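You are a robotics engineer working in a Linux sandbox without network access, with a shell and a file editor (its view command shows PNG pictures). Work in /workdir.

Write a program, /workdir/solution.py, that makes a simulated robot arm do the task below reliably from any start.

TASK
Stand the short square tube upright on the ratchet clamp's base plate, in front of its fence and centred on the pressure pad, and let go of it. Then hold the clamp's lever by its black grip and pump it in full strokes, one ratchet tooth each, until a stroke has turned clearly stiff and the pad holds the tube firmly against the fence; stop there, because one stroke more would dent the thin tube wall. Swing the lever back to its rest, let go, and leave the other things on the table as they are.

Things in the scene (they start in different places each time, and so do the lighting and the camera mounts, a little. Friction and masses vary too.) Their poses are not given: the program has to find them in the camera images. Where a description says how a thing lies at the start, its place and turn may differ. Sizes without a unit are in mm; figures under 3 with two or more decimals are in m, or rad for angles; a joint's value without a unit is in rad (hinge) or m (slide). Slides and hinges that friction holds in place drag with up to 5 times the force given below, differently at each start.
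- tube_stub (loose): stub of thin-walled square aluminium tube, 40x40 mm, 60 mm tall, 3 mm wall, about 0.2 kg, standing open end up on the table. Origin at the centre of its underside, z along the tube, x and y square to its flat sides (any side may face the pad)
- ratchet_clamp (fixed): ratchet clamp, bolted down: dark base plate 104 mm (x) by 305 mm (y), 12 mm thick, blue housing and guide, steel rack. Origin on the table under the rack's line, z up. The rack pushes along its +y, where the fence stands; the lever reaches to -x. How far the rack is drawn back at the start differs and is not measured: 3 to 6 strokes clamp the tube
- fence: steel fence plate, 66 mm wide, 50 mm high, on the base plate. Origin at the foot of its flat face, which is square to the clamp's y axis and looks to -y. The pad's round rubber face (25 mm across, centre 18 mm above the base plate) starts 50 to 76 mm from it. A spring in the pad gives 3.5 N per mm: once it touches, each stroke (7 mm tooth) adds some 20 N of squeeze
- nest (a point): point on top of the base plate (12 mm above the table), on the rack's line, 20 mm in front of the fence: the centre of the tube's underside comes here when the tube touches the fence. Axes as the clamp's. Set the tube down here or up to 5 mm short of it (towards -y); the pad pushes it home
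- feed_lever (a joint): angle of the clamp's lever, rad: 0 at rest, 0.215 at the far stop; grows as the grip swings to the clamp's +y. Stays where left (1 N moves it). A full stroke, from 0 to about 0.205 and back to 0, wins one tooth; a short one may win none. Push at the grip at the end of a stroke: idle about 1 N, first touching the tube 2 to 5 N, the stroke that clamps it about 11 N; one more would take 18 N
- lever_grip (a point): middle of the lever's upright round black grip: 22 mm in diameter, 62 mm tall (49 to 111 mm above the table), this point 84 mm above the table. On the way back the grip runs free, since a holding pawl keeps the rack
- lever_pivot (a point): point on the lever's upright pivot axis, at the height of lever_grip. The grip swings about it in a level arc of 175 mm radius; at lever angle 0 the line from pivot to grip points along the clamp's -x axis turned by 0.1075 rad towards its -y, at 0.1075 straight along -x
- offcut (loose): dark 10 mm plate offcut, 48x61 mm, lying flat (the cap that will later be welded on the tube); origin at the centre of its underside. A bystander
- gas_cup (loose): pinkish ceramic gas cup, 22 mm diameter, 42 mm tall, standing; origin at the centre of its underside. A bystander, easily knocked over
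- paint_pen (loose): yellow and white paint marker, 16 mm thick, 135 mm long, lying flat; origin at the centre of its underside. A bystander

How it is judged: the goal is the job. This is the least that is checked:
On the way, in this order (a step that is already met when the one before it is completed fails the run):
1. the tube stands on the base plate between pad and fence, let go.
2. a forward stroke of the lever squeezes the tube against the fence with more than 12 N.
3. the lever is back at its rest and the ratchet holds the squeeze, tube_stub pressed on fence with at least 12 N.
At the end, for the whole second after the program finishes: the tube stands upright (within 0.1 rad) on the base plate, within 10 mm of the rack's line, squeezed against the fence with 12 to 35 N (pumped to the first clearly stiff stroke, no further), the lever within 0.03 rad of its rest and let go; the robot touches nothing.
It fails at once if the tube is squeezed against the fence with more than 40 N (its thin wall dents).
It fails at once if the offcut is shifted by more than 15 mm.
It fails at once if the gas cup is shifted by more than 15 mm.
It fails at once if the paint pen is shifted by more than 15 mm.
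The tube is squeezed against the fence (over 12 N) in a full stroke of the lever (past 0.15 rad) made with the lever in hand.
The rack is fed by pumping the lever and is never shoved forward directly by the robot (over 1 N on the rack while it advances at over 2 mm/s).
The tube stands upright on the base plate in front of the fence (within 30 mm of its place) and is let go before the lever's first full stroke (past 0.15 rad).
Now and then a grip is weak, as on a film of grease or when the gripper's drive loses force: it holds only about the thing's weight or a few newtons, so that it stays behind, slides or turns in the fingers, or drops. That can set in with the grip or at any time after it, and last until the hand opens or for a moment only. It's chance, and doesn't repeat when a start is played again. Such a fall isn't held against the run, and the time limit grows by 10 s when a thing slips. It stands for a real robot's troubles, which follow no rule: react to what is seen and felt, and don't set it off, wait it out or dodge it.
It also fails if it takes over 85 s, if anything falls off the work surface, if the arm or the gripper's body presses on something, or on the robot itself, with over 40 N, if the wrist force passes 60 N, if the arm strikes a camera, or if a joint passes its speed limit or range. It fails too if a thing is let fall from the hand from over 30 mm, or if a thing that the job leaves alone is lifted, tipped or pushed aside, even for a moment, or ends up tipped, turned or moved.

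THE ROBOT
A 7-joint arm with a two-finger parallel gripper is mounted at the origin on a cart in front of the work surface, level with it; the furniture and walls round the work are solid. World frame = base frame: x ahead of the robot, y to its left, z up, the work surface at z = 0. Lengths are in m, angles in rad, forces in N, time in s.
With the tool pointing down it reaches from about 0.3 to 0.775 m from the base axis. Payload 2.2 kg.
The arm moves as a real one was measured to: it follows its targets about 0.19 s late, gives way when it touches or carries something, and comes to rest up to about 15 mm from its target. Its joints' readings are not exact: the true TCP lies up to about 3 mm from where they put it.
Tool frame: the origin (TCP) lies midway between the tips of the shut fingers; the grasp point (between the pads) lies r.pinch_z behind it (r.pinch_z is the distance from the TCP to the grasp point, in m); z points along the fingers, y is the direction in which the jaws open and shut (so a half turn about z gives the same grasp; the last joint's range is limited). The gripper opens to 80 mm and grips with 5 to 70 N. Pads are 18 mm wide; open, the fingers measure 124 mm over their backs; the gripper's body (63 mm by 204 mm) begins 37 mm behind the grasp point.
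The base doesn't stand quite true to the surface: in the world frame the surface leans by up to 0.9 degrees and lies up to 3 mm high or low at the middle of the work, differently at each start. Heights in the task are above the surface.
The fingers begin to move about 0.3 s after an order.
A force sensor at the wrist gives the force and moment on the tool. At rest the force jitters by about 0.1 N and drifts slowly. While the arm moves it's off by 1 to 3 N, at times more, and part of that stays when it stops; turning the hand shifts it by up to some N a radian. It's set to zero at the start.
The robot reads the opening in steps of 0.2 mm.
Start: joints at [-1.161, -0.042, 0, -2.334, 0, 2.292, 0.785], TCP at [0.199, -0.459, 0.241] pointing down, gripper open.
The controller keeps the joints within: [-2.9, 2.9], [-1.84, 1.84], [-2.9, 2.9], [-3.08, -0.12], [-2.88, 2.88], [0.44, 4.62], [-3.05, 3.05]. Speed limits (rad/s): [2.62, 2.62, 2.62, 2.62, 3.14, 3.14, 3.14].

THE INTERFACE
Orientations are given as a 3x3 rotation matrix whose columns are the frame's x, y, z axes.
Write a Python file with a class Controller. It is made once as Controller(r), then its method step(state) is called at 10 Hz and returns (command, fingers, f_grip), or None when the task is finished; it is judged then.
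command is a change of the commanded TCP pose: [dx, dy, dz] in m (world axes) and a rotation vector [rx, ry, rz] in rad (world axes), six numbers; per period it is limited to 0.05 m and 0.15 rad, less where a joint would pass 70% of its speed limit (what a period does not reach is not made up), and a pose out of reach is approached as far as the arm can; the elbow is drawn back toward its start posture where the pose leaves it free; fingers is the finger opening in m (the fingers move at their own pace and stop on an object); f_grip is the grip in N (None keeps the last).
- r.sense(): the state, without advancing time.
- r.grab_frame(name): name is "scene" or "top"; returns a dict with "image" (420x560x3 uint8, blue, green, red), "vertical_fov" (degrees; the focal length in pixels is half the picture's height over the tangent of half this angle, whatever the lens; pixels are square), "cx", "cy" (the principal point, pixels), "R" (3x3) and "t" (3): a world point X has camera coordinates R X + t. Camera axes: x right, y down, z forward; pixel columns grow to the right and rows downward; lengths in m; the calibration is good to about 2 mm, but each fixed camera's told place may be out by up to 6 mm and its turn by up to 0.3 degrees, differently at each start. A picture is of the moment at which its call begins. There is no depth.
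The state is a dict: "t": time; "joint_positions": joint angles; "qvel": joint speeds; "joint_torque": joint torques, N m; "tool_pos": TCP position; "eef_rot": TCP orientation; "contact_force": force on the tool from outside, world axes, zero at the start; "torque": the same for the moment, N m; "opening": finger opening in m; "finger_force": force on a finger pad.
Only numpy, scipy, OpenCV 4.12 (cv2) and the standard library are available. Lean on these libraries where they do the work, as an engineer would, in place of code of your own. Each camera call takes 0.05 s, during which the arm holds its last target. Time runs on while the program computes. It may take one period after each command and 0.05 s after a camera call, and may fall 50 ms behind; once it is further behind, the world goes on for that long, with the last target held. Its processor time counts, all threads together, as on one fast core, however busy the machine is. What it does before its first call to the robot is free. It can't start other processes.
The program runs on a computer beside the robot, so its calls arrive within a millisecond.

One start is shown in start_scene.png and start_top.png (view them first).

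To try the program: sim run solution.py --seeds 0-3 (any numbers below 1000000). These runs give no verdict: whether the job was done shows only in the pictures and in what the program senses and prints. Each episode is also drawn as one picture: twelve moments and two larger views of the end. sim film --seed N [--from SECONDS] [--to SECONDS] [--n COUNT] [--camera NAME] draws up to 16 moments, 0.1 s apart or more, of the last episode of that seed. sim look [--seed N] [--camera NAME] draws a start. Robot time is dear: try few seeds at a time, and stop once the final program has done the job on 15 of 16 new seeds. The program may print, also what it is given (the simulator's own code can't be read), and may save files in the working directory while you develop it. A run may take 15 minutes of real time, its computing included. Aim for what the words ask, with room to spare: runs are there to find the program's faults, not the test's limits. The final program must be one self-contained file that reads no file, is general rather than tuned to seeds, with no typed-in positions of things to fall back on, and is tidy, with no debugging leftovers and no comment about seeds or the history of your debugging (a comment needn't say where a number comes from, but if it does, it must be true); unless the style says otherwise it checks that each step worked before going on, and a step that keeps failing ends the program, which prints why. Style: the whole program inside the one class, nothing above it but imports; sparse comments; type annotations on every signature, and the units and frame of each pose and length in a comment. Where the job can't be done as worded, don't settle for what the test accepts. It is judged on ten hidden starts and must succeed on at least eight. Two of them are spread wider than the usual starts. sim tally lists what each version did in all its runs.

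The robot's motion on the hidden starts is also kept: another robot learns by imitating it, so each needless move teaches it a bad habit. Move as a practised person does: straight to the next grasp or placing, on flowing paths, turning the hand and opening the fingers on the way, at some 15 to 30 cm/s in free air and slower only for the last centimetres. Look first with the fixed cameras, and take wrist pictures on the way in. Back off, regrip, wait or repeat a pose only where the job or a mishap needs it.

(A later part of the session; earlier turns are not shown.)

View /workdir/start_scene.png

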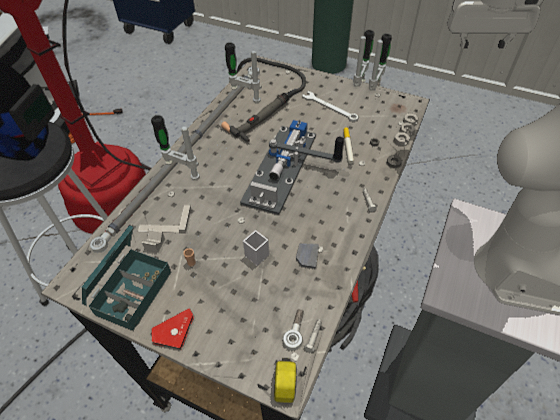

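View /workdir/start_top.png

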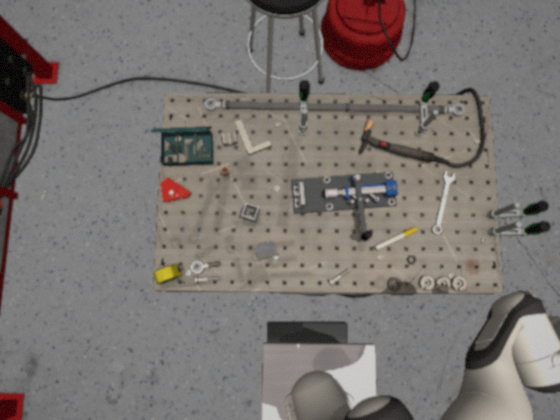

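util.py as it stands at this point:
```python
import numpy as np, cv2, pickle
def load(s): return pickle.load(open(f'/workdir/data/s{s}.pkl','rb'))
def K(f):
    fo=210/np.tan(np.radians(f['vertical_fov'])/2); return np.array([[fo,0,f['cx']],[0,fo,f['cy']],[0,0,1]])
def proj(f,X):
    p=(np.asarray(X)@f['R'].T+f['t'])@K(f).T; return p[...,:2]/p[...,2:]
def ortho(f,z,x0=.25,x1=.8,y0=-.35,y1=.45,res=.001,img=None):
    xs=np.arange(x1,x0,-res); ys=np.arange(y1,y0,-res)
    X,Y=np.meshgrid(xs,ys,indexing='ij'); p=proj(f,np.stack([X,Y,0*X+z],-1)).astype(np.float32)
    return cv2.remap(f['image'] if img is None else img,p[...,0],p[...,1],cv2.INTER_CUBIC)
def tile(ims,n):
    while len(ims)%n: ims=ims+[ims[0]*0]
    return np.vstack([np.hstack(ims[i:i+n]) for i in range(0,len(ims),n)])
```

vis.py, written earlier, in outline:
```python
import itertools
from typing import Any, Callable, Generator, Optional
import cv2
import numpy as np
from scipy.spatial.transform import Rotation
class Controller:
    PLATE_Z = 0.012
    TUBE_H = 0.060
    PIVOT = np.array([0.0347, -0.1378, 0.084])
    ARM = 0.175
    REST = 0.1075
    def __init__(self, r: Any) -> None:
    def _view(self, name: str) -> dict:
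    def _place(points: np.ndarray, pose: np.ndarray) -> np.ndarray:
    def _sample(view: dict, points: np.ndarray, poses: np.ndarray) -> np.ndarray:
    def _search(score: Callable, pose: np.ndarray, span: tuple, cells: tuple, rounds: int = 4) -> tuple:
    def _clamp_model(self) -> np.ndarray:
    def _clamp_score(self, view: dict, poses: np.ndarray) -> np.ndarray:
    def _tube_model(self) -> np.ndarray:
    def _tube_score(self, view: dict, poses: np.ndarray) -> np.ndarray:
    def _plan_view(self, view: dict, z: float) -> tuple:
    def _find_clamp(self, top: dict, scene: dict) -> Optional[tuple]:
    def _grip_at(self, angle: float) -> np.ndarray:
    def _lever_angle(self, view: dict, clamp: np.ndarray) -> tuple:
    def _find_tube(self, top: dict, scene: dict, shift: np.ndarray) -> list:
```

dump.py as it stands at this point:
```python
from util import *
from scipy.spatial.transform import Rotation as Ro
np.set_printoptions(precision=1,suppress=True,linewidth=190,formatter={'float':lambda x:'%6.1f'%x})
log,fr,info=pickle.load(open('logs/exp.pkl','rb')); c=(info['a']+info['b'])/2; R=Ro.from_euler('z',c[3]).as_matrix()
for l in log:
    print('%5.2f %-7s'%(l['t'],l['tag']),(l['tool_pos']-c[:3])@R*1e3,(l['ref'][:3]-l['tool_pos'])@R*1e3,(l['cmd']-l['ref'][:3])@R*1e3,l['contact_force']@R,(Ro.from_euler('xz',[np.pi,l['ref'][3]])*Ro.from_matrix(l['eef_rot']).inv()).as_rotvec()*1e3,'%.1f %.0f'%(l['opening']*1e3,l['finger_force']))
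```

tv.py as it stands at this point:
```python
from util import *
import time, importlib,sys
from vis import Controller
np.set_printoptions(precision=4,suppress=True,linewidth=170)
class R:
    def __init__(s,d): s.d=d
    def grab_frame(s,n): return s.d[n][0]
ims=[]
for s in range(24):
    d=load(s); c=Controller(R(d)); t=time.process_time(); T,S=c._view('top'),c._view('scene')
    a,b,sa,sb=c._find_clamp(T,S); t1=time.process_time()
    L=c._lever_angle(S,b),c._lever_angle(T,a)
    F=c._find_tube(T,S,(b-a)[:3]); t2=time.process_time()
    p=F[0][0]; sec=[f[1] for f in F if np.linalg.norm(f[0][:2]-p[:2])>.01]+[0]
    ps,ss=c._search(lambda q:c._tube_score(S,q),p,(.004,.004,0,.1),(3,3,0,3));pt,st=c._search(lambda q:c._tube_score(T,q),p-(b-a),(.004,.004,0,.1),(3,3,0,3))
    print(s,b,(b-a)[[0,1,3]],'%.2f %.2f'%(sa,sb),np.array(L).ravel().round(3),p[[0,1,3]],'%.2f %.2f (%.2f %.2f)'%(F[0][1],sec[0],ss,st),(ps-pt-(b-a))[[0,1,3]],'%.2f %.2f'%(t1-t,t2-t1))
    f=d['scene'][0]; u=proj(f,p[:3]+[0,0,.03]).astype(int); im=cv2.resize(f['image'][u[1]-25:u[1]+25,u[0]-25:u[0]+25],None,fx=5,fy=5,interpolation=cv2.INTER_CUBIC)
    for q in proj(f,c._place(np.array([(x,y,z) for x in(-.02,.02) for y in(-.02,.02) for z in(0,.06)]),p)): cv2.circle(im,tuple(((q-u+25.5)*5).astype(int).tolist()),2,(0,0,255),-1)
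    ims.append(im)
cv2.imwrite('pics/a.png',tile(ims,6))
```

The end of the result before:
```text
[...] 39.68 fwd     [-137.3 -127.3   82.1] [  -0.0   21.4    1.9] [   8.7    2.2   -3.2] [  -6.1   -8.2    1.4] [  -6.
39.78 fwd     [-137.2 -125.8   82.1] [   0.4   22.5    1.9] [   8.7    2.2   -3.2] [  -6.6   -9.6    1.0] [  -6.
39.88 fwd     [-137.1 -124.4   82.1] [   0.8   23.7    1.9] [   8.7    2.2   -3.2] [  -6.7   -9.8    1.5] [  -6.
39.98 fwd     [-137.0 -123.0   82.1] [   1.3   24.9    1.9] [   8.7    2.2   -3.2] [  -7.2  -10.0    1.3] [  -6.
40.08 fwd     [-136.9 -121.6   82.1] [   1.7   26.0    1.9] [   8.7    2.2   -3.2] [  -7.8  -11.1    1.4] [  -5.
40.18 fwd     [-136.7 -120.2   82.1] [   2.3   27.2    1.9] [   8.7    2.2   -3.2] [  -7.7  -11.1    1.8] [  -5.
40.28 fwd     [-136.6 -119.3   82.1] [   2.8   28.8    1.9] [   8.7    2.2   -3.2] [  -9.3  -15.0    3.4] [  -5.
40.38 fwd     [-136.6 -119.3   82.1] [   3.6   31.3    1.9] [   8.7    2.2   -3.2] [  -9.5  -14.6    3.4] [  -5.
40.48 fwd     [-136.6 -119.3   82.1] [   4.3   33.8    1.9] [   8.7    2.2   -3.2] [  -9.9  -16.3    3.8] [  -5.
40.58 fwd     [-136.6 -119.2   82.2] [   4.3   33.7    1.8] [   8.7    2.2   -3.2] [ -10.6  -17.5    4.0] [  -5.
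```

```bash
cd /workdir; cat > d2.py <<'E'
from util import *
from scipy.spatial.transform import Rotation as Ro
log,fr,info=pickle.load(open('logs/exp.pkl','rb')); c=(info['a']+info['b'])/2; R=Ro.from_euler('z',c[3]).as_matrix(); print(info)
L=[l for l in log if l['tag'] in('close2','back','fwd')]; f0=L[3]['contact_force'];m0=L[3]['torque']
for l in L[:125:2]:
    p=(l['tool_pos']-c[:3])@R; r=p-[.039,-.138,0]; F=(l['contact_force']-f0)@R; M=(l['torque']-m0)@R
    print('%5.2f %-6s y %.1f Fy %5.1f Mz %5.2f  lever %5.1f yaw %.3f'%(l['t'],l['tag'],p[1]*1e3,F[1],M[2],(r[0]*F[1]-r[1]*F[0]+M[2])/.175,np.arctan2(l['eef_rot'][1,0],l['eef_rot'][0,0])),M.round(2))
ims=[]
for tag,s,f in fr:
    u=proj(f,s['tool_pos'] if tag not in('fwd',) else c[:3]).astype(int); im=cv2.resize(f['image'][u[1]-40:u[1]+40,u[0]-40:u[0]+40],None,fx=4,fy=4,interpolation=cv2.INTER_CUBIC); cv2.putText(im,tag,(5,15),0,.5,(0,255,255)); ims.append(im)
cv2.imwrite('pics/a.png',tile(ims,5))
E
python3 d2.py
```

View /workdir/pics/a.png

```text
{'a': array([ 0.63659158,  0.04552003,  0.        , -0.24984   ]), 'b': array([ 0.62551558,  0.04592536,  0.        , -0.24696   ]), 'tube': array([0.453584  , 0.22314533, 0.        , 0.05053293]), 'ang': 0.06600000000000009}
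16.78 close2 y -146.5 Fy   0.0 Mz  0.01  lever   0.0 yaw -0.004 [ 0.   -0.02  0.01]
17.03 close2 y -145.0 Fy  -0.3 Mz  0.00  lever   0.3 yaw -0.004 [ 0.   -0.01  0.  ]
17.23 close2 y -144.8 Fy  -0.4 Mz -0.00  lever   0.3 yaw -0.005 [-0.02  0.   -0.  ]
17.43 close2 y -144.6 Fy  -0.3 Mz  0.00  lever   0.3 yaw -0.005 [-0.02  0.    0.  ]
17.63 close2 y -144.5 Fy  -0.2 Mz -0.00  lever   0.2 yaw -0.006 [-0.01  0.01 -0.  ]
17.83 close2 y -144.6 Fy  -0.7 Mz  0.07  lever   1.0 yaw -0.007 [-0.15  0.33  0.07]
18.03 back   y -144.6 Fy  -0.7 Mz  0.09  lever   1.1 yaw -0.008 [-0.18  0.65  0.09]
18.23 back   y -144.7 Fy   1.5 Mz  0.08  lever  -1.2 yaw -0.008 [0.25 0.76 0.08]
18.43 back   y -145.8 Fy   2.6 Mz  0.23  lever  -1.6 yaw -0.005 [0.4  1.39 0.23]
18.63 back   y -148.4 Fy   4.1 Mz  0.45  lever  -2.1 yaw 0.004 [0.57 1.55 0.45]
18.83 back   y -151.1 Fy   5.7 Mz  0.64  lever  -2.6 yaw 0.013 [0.76 1.58 0.64]
19.03 back   y -153.9 Fy   5.8 Mz  0.85  lever  -1.7 yaw 0.023 [0.94 1.57 0.85]
19.23 fwd    y -157.3 Fy   6.6 Mz  0.78  lever  -3.1 yaw 0.029 [0.97 1.66 0.78]
19.43 fwd    y -157.4 Fy   7.4 Mz  0.69  lever  -4.2 yaw 0.028 [1.19 1.41 0.69]
19.63 fwd    y -157.3 Fy   5.0 Mz  0.70  lever  -1.8 yaw 0.028 [0.67 1.37 0.7 ]
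19.83 fwd    y -157.2 Fy   2.6 Mz  0.64  lever   0.3 yaw 0.030 [0.21 1.33 0.64]
20.03 fwd    y -157.1 Fy   0.5 Mz  0.59  lever   2.1 yaw 0.031 [-0.15  1.33  0.59]
20.23 fwd    y -155.4 Fy  -0.9 Mz  0.41  lever   2.5 yaw 0.026 [-0.38  1.46  0.41]
20.43 fwd    y -152.8 Fy  -1.9 Mz  0.22  lever   2.5 yaw 0.017 [-0.59  1.41  0.22]
20.63 fwd    y -150.3 Fy  -2.7 Mz  0.03  lever   2.5 yaw 0.008 [-0.74  1.01  0.03]
20.83 fwd    y -147.8 Fy  -3.3 Mz -0.14  lever   2.3 yaw -0.001 [-0.88  0.56 -0.14]
21.03 fwd    y -145.4 Fy  -3.7 Mz -0.30  lever   1.9 yaw -0.009 [-1.03  0.15 -0.3 ]
21.23 fwd    y -143.3 Fy  -5.0 Mz -0.42  lever   2.6 yaw -0.018 [-1.34  0.12 -0.42]
21.43 fwd    y -141.7 Fy  -6.1 Mz -0.53  lever   3.1 yaw -0.024 [-1.53  0.23 -0.53]
21.63 fwd    y -139.2 Fy  -7.4 Mz -0.71  lever   3.4 yaw -0.032 [-1.77  0.36 -0.71]
21.83 fwd    y -136.5 Fy  -8.0 Mz -0.90  lever   2.9 yaw -0.041 [-1.97  0.51 -0.9 ]
22.03 fwd    y -133.0 Fy  -8.5 Mz -0.90  lever   3.5 yaw -0.046 [-2.01  0.55 -0.9 ]
22.23 fwd    y -127.2 Fy  -7.5 Mz -0.80  lever   3.3 yaw -0.046 [-1.68  1.03 -0.8 ]
22.43 fwd    y -121.8 Fy  -7.8 Mz -0.88  lever   3.2 yaw -0.046 [-1.94  1.13 -0.88]
22.63 fwd    y -119.2 Fy -12.9 Mz -0.81  lever   8.8 yaw -0.045 [-2.78  1.08 -0.81]
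22.83 back   y -119.2 Fy -14.0 Mz -0.76  lever  10.4 yaw -0.046 [-3.06  1.3  -0.76]
23.08 back   y -119.2 Fy -15.1 Mz -0.75  lever  11.5 yaw -0.047 [-3.2   1.32 -0.75]
23.28 back   y -119.3 Fy -13.5 Mz -0.75  lever  10.0 yaw -0.047 [-2.83  1.36 -0.75]
23.48 back   y -119.3 Fy -11.5 Mz -0.73  lever   8.0 yaw -0.047 [-2.42  1.4  -0.73]
23.68 back   y -119.4 Fy  -9.4 Mz -0.73  lever   5.9 yaw -0.047 [-1.98  1.3  -0.73]
23.88 back   y -119.5 Fy  -6.9 Mz -0.74  lever   3.3 yaw -0.047 [-1.47  1.19 -0.74]
24.08 back   y -119.6 Fy  -4.4 Mz -0.74  lever   0.7 yaw -0.047 [-0.89  1.11 -0.74]
24.28 back   y -120.1 Fy  -1.9 Mz -0.72  lever  -1.5 yaw -0.045 [-0.44  1.49 -0.72]
24.48 back   y -121.5 Fy  -0.8 Mz -0.62  lever  -2.1 yaw -0.040 [-0.14  1.44 -0.62]
24.68 back   y -124.3 Fy   1.1 Mz -0.38  lever  -2.6 yaw -0.031 [ 0.12  1.42 -0.38]
24.88 back   y -127.3 Fy   2.0 Mz -0.18  lever  -2.6 yaw -0.021 [ 0.35  1.4  -0.18]
25.08 back   y -130.3 Fy   3.0 Mz  0.03  lever  -2.5 yaw -0.010 [0.57 1.39 0.03]
25.28 back   y -133.3 Fy   3.3 Mz  0.24  lever  -1.8 yaw 0.001 [0.79 1.39 0.24]
25.48 back   y -136.3 Fy   5.0 Mz  0.44  lever  -2.4 yaw 0.011 [1.03 1.43 0.44]
25.68 back   y -139.3 Fy   5.8 Mz  0.65  lever  -2.2 yaw 0.022 [1.26 1.48 0.65]
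25.88 fwd    y -142.2 Fy   6.6 Mz  0.87  lever  -1.9 yaw 0.032 [1.45 1.54 0.87]
26.08 fwd    y -142.7 Fy   4.4 Mz  0.85  lever   0.2 yaw 0.035 [0.99 1.44 0.85]
26.28 fwd    y -142.5 Fy   2.8 Mz  0.81  lever   1.6 yaw 0.036 [0.62 1.28 0.81]
26.48 fwd    y -141.9 Fy   1.0 Mz  0.66  lever   2.6 yaw 0.037 [0.29 0.75 0.66]
26.68 fwd    y -140.7 Fy   0.4 Mz  0.50  lever   2.4 yaw 0.035 [0.11 0.1  0.5 ]
26.88 fwd    y -138.6 Fy  -0.7 Mz  0.35  lever   2.7 yaw 0.028 [-0.11 -0.1   0.35]
27.08 fwd    y -136.1 Fy  -1.5 Mz  0.18  lever   2.6 yaw 0.019 [-0.35 -0.05  0.18]
27.28 fwd    y -133.3 Fy  -2.2 Mz -0.01  lever   2.1 yaw 0.009 [-0.57  0.02 -0.01]
27.48 fwd    y -130.5 Fy  -3.9 Mz -0.19  lever   2.9 yaw -0.001 [-0.97  0.14 -0.19]
27.68 fwd    y -128.7 Fy  -5.3 Mz -0.26  lever   3.9 yaw -0.009 [-1.2   0.27 -0.26]
27.88 fwd    y -126.0 Fy  -6.4 Mz -0.47  lever   3.9 yaw -0.018 [-1.44  0.42 -0.47]
28.08 fwd    y -123.2 Fy  -7.4 Mz -0.68  lever   3.8 yaw -0.028 [-1.69  0.58 -0.68]
28.28 fwd    y -120.5 Fy  -8.5 Mz -0.85  lever   4.1 yaw -0.038 [-1.92  0.78 -0.85]
28.48 fwd    y -119.3 Fy -12.2 Mz -0.72  lever   8.8 yaw -0.042 [-2.66  1.34 -0.72]
28.68 back   y -119.2 Fy -14.3 Mz -0.70  lever  11.1 yaw -0.043 [-3.09  1.38 -0.7 ]
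28.93 back   y -119.2 Fy -14.5 Mz -0.68  lever  11.4 yaw -0.044 [-3.11  1.35 -0.68]
29.13 back   y -119.3 Fy -12.8 Mz -0.66  lever   9.8 yaw -0.044 [-2.72  1.38 -0.66]
29.33 back   y -119.4 Fy -10.9 Mz -0.67  lever   7.8 yaw -0.044 [-2.31  1.44 -0.67]
```

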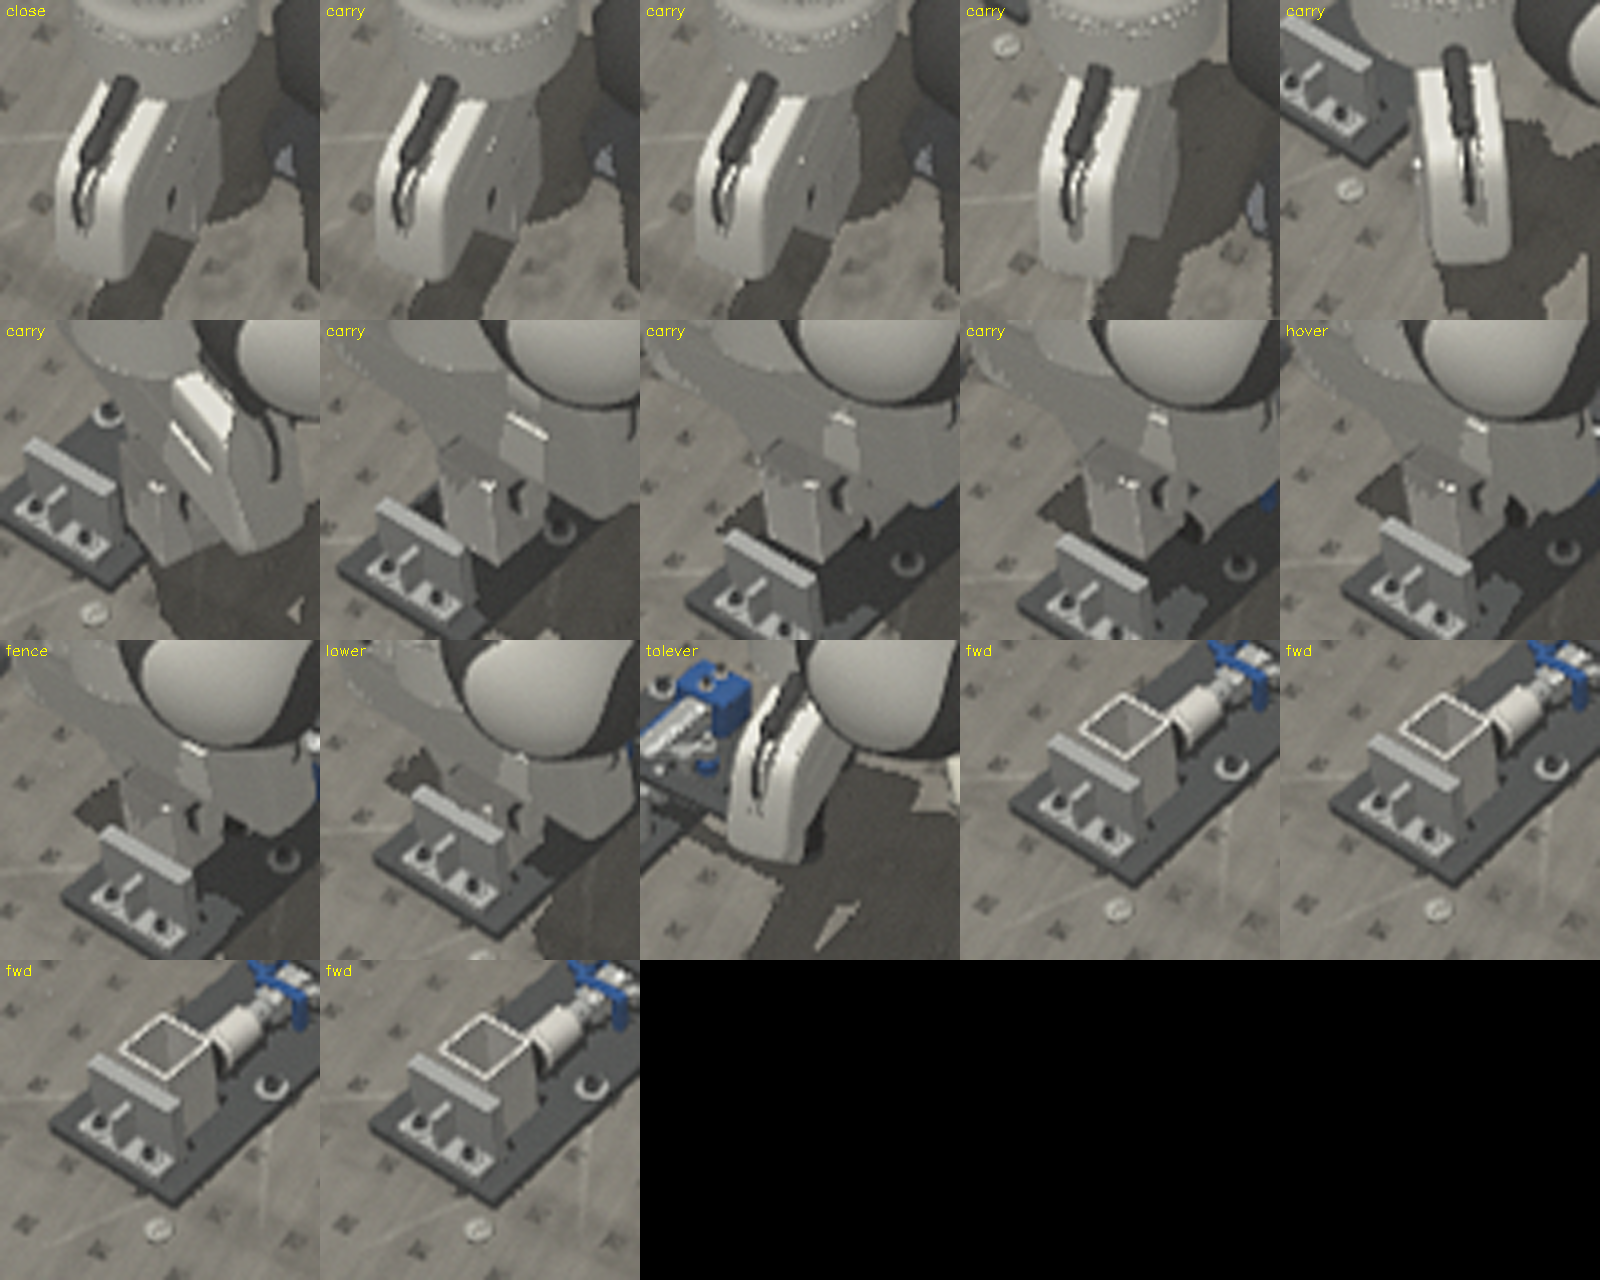

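```bash
cd /workdir; cat > sysid.py <<'E'
from util import *
from scipy.spatial.transform import Rotation as Ro
from scipy.optimize import least_squares
np.set_printoptions(precision=4,suppress=True,linewidth=170)
DH=[(0,.333,0),(0,0,-1),(0,.316,1),(.0825,0,1),(-.0825,.384,-1),(0,0,1),(.088,0,1)]
def fk(q):
    T=np.eye(4);Z=[];O=[]
    for (a,d,al),t in zip(DH,q):
        A=np.eye(4);A[:3,:3]=Ro.from_euler('XZ',[al*np.pi/2,t]).as_matrix();A[:3,3]=[a,-np.sin(al*np.pi/2)*d,np.cos(al*np.pi/2)*d];T=T@A;Z.append(T[:3,2]);O.append(T[:3,3])
    p=T[:3,3]+T[:3,2]*(.107+.1034+.0088)
    return p,np.array([np.r_[np.cross(z,p-o),z] for z,o in zip(Z,O)]).T
log,fr,info=pickle.load(open('logs/exp.pkl','rb'))
print([ (fk(l['joint_positions'])[0]-l['tool_pos']) for l in log[::40]][:4])
L=[l for l in log if l['t']<9.7]
t=np.array([l['t'] for l in L]);P=np.array([l['tool_pos'] for l in L]);C=np.array([l['cmd'] for l in L]);Q=np.array([l['qvel'] for l in L]);J=np.array([fk(l['joint_positions'])[1] for l in L])
tt=np.arange(0,t[-1]+.01,.005)
ts=t.copy(); ts[0]=.28
for i in range(1,len(t)-1): ts[i]=t[i+1]-.1
ts[-1]=t[-1]
def sim(p):
    d,w,z=p[:3]; u=np.vstack([P[0],C])[np.searchsorted(ts,tt-0,side='right')]; u=np.array([np.interp(tt-d,tt,u[:,i]) for i in range(3)]).T
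    x=P[0].copy();v=0*x;o=[]
    for k in u: v=v+.005*(w*w*(k-x)-2*z*w*v); x=x+.005*v;o.append(x)
    o=np.array(o); return np.array([np.interp(t,tt,o[:,i]) for i in range(3)]).T
def res(p,fr):
    e=P-sim(p)-p[3:6]
    if fr: e=e+np.einsum('nij,nj->ni',J[:,:3],np.tanh(Q/.01)*p[6:])
    return e.ravel()*1e3
for fr in(0,1):
    r=least_squares(res,np.r_[.05,10,.8,np.zeros(10)],args=(fr,)); print(r.x,r.fun.reshape(-1,3).std(0))
    if not fr: print(np.c_[t,r.fun.reshape(-1,3)][::2].round(1))
print(np.array([l['joint_positions'] for l in log[:170:12]]))
E
python3 sysid.py
```

```text
[array([-0., -0.,  0.]), array([ 0., -0., -0.]), array([-0., -0., -0.]), array([ 0., -0., -0.])]
[ 0.1062 12.443   0.8956 -0.0026 -0.0026 -0.0026  0.      0.      0.      0.      0.      0.      0.    ] [5.1068 2.6149 4.0205]
[[  0.    2.6   2.6   2.6]
 [  0.5   1.6   1.4   2.2]
 [  0.7   0.4  -2.7  -1.6]
 [  0.9   3.7  -4.7  -4. ]
 [  1.1   9.1  -2.6  -2.7]
 [  1.3  10.7   0.9  -0.8]
 [  1.5   8.7   2.5   0.1]
 [  1.7   6.7   3.    0.4]
 [  1.9   5.4   3.5   0.7]
 [  2.1   2.    3.7   3.1]
 [  2.3  -3.3   3.3   3.3]
 [  2.5  -5.3   2.6   3.7]
 [  2.7  -5.5   2.6   3.9]
 [  2.9  -5.9   1.2   4.7]
 [  3.1  -6.8  -0.7   6.7]
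 [  3.3  -7.8  -1.    8.2]
 [  3.5  -8.1  -0.8   8.1]
 [  3.7  -7.   -2.5   5.8]
 [  3.9  -6.2  -3.5   3.5]
 [  4.1  -5.4  -3.5   2.6]
 [  4.3  -4.5  -3.2   2.8]
 [  4.5  -2.9  -2.9   3.5]
 [  4.7  -0.4  -1.9   2.6]
 [  4.9   2.6   0.   -1.9]
 [  5.1   4.8   1.7  -4.5]
 [  5.3   5.4   2.1  -4.2]
 [  5.5   5.1   1.7  -3.1]
 [  5.7   4.4   1.4  -2.8]
 [  5.9   4.    1.3  -2.7]
 [  6.1   3.5   1.4  -2.3]
 [  6.3   3.1   1.2  -1.8]
 [  6.6   2.6   1.   -2.9]
 [  6.8   5.5   3.8 -10.9]
 [  7.    5.1   4.8 -11.8]
 [  7.3   5.1  -1.6  -3.9]
 [  7.5   1.7  -5.7  -0.7]
 [  7.7  -2.6  -5.4   2.4]
 [  8.   -3.9  -4.7   1.4]
 [  8.2  -4.5  -1.2   0.1]
 [  8.4  -4.5   0.6  -0.6]
 [  8.7  -4.    1.3  -1.7]
 [  8.9  -4.7   0.7  -2.2]
 [  9.1  -5.1  -0.4  -2.1]
 [  9.3  -4.3  -0.8  -1.3]
 [  9.5  -0.7   0.2  -1.5]]
[ 0.1513 12.1867  0.6825 -0.0017 -0.0024 -0.0025 -0.0067  0.0066 -0.004   0.008  -0.0197  0.0091 -9.2686] [3.8123 2.527  3.3283]
[[-1.1611 -0.042   0.0001 -2.3369 -0.      2.2925  0.7854]
 [-0.8878 -0.2738  0.2172 -2.5851  0.0671  2.3091  0.9442]
 [-0.332  -0.1932  0.4269 -2.5561  0.1128  2.3889  0.8917]
 [ 0.1123  0.399   0.3214 -2.3214 -0.2493  2.68    1.3545]
 [ 0.2458  0.4797  0.1767 -2.3109 -0.2343  2.776   1.3685]
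 [ 0.3008  0.4384  0.1304 -2.3453 -0.1558  2.7761  1.2999]
 [ 0.0671  0.2802  0.1531 -2.2232 -0.0859  2.5117  0.088 ]
 [-0.0546  0.5915  0.1067 -1.873  -0.0859  2.4413 -0.4697]
 [ 0.0085  0.5934  0.0633 -1.8838 -0.0625  2.475  -0.4227]
 [ 0.0321  0.5934  0.0401 -1.8838 -0.0528  2.475  -0.4195]
 [ 0.0426  0.6401  0.0294 -1.8865 -0.0429  2.524  -0.4195]
 [ 0.0548  0.6557  0.025  -1.8865 -0.0332  2.5459 -0.4195]
 [ 0.1257  0.2034 -0.1539 -2.2206  0.0303  2.4262  0.312 ]
 [ 0.0346  0.196  -0.1574 -2.5658  0.0605  2.7582  0.611 ]
 [-0.027   0.2295 -0.0948 -2.5164  0.0668  2.7591  0.6109]]
```

```bash
cd /workdir; cat > t3.py <<'E'
from util import *
from vis import Controller
np.set_printoptions(precision=1,suppress=True,linewidth=170)
class R:
    def __init__(s,f): s.f=f
    def grab_frame(s,n): return s.f
log,fr,info=pickle.load(open('logs/exp.pkl','rb')); z0=fr[0][1]['tool_pos'][2]; ims=[]
for tag,s,f in fr[5:12]:
    c=Controller(R(f)); V=c._view('scene'); Rm=s['eef_rot']; p=np.r_[s['tool_pos']+Rm[:,2]*z0,np.arctan2(Rm[1,0],Rm[0,0])]
    g=np.arange(-20,21)*.001; G=np.array([(x,y,0,0) for x in g for y in g]); poses=p+G
    v=c._sample(V,c.tube_probes,poses); step=np.tanh((v[...,0,:]-v[...,1,:])/np.float32([.25,.08])).mean(3)
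    ray=V['eye']-p[:3]; facing=np.cos(np.arctan2(ray[1],ray[0])-p[3]-np.arange(4)*np.pi/2); seen=np.clip(facing*np.hypot(*ray[:2])/ray[2]/.3,0,1)
    sc=(seen*step[:,:,2:,0].sum(2)).sum(1); b=sc.argmax(); print(tag,p*1e3,G[b]*1e3,sc.max().round(2))
    u=proj(f,s['tool_pos']).astype(int); im=cv2.resize(f['image'][u[1]-30:u[1]+30,u[0]-30:u[0]+30],None,fx=4,fy=4,interpolation=cv2.INTER_CUBIC)
    for q in proj(f,c._place(np.array([(x,y,z) for x in(-.02,.02) for y in(-.02,.02) for z in(0,.06)]),poses[b])): cv2.circle(im,tuple(((q-u+30.5)*4).astype(int).tolist()),2,(0,0,255),-1)
    ims.append(np.vstack([im,cv2.applyColorMap(cv2.resize(np.clip(sc.reshape(41,41)*70,0,255).astype(np.uint8),(240,240)),2)]))
cv2.imwrite('pics/a.png',tile(ims,7))
c=Controller(R(fr[-1][2])); V=c._view('scene'); p,s=c._search(lambda q:c._tube_score(V,q),info['b']+[0,0,.012,0],(.01,.01,0,.1),(5,5,0,2)); print((p-info['b'])*1e3,s)
d=load(20); c=Controller(R(d['scene'][0])); S=c._view('scene'); c.r.f=d['top'][0]; T=c._view('top')
for V in(S,T):
    p,s=c._search(lambda q:c._tube_score(V,q),np.array([.37,.22,0,.8]),(.02,.02,0,.8),(10,10,0,8)); print(p*1e3,s)
E
python3 t3.py
```

View /workdir/pics/a.png

```text
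carry [539.5 120.5 102.4 980.7] [-5. -2.  0.  0.] 2.41
carry [ 580.7   80.7   93.  1290.4] [-6.  0.  0.  0.] 2.52
carry [ 614.1   52.3   77.8 1374.2] [-6.  1.  0.  0.] 2.91
carry [ 631.    35.3   59.7 1363.4] [-6.  1.  0.  0.] 3.17
hover [ 634.    37.2   45.5 1330.9] [-13.  11.   0.   0.] 2.22
fence [ 633.    43.5   42.8 1317.2] [-6.  1.  0.  0.] 2.75
lower [ 629.7   44.1   10.5 1304.5] [15. 20.  0.  0.] 1.63
[ -1.5  -1.1  12.  -19.2] 1.0038695901632309
[367.  215.3   0.  856. ] 0.4059637665748596
[364.9 213.4   0.  816. ] 0.2679889375648836
```

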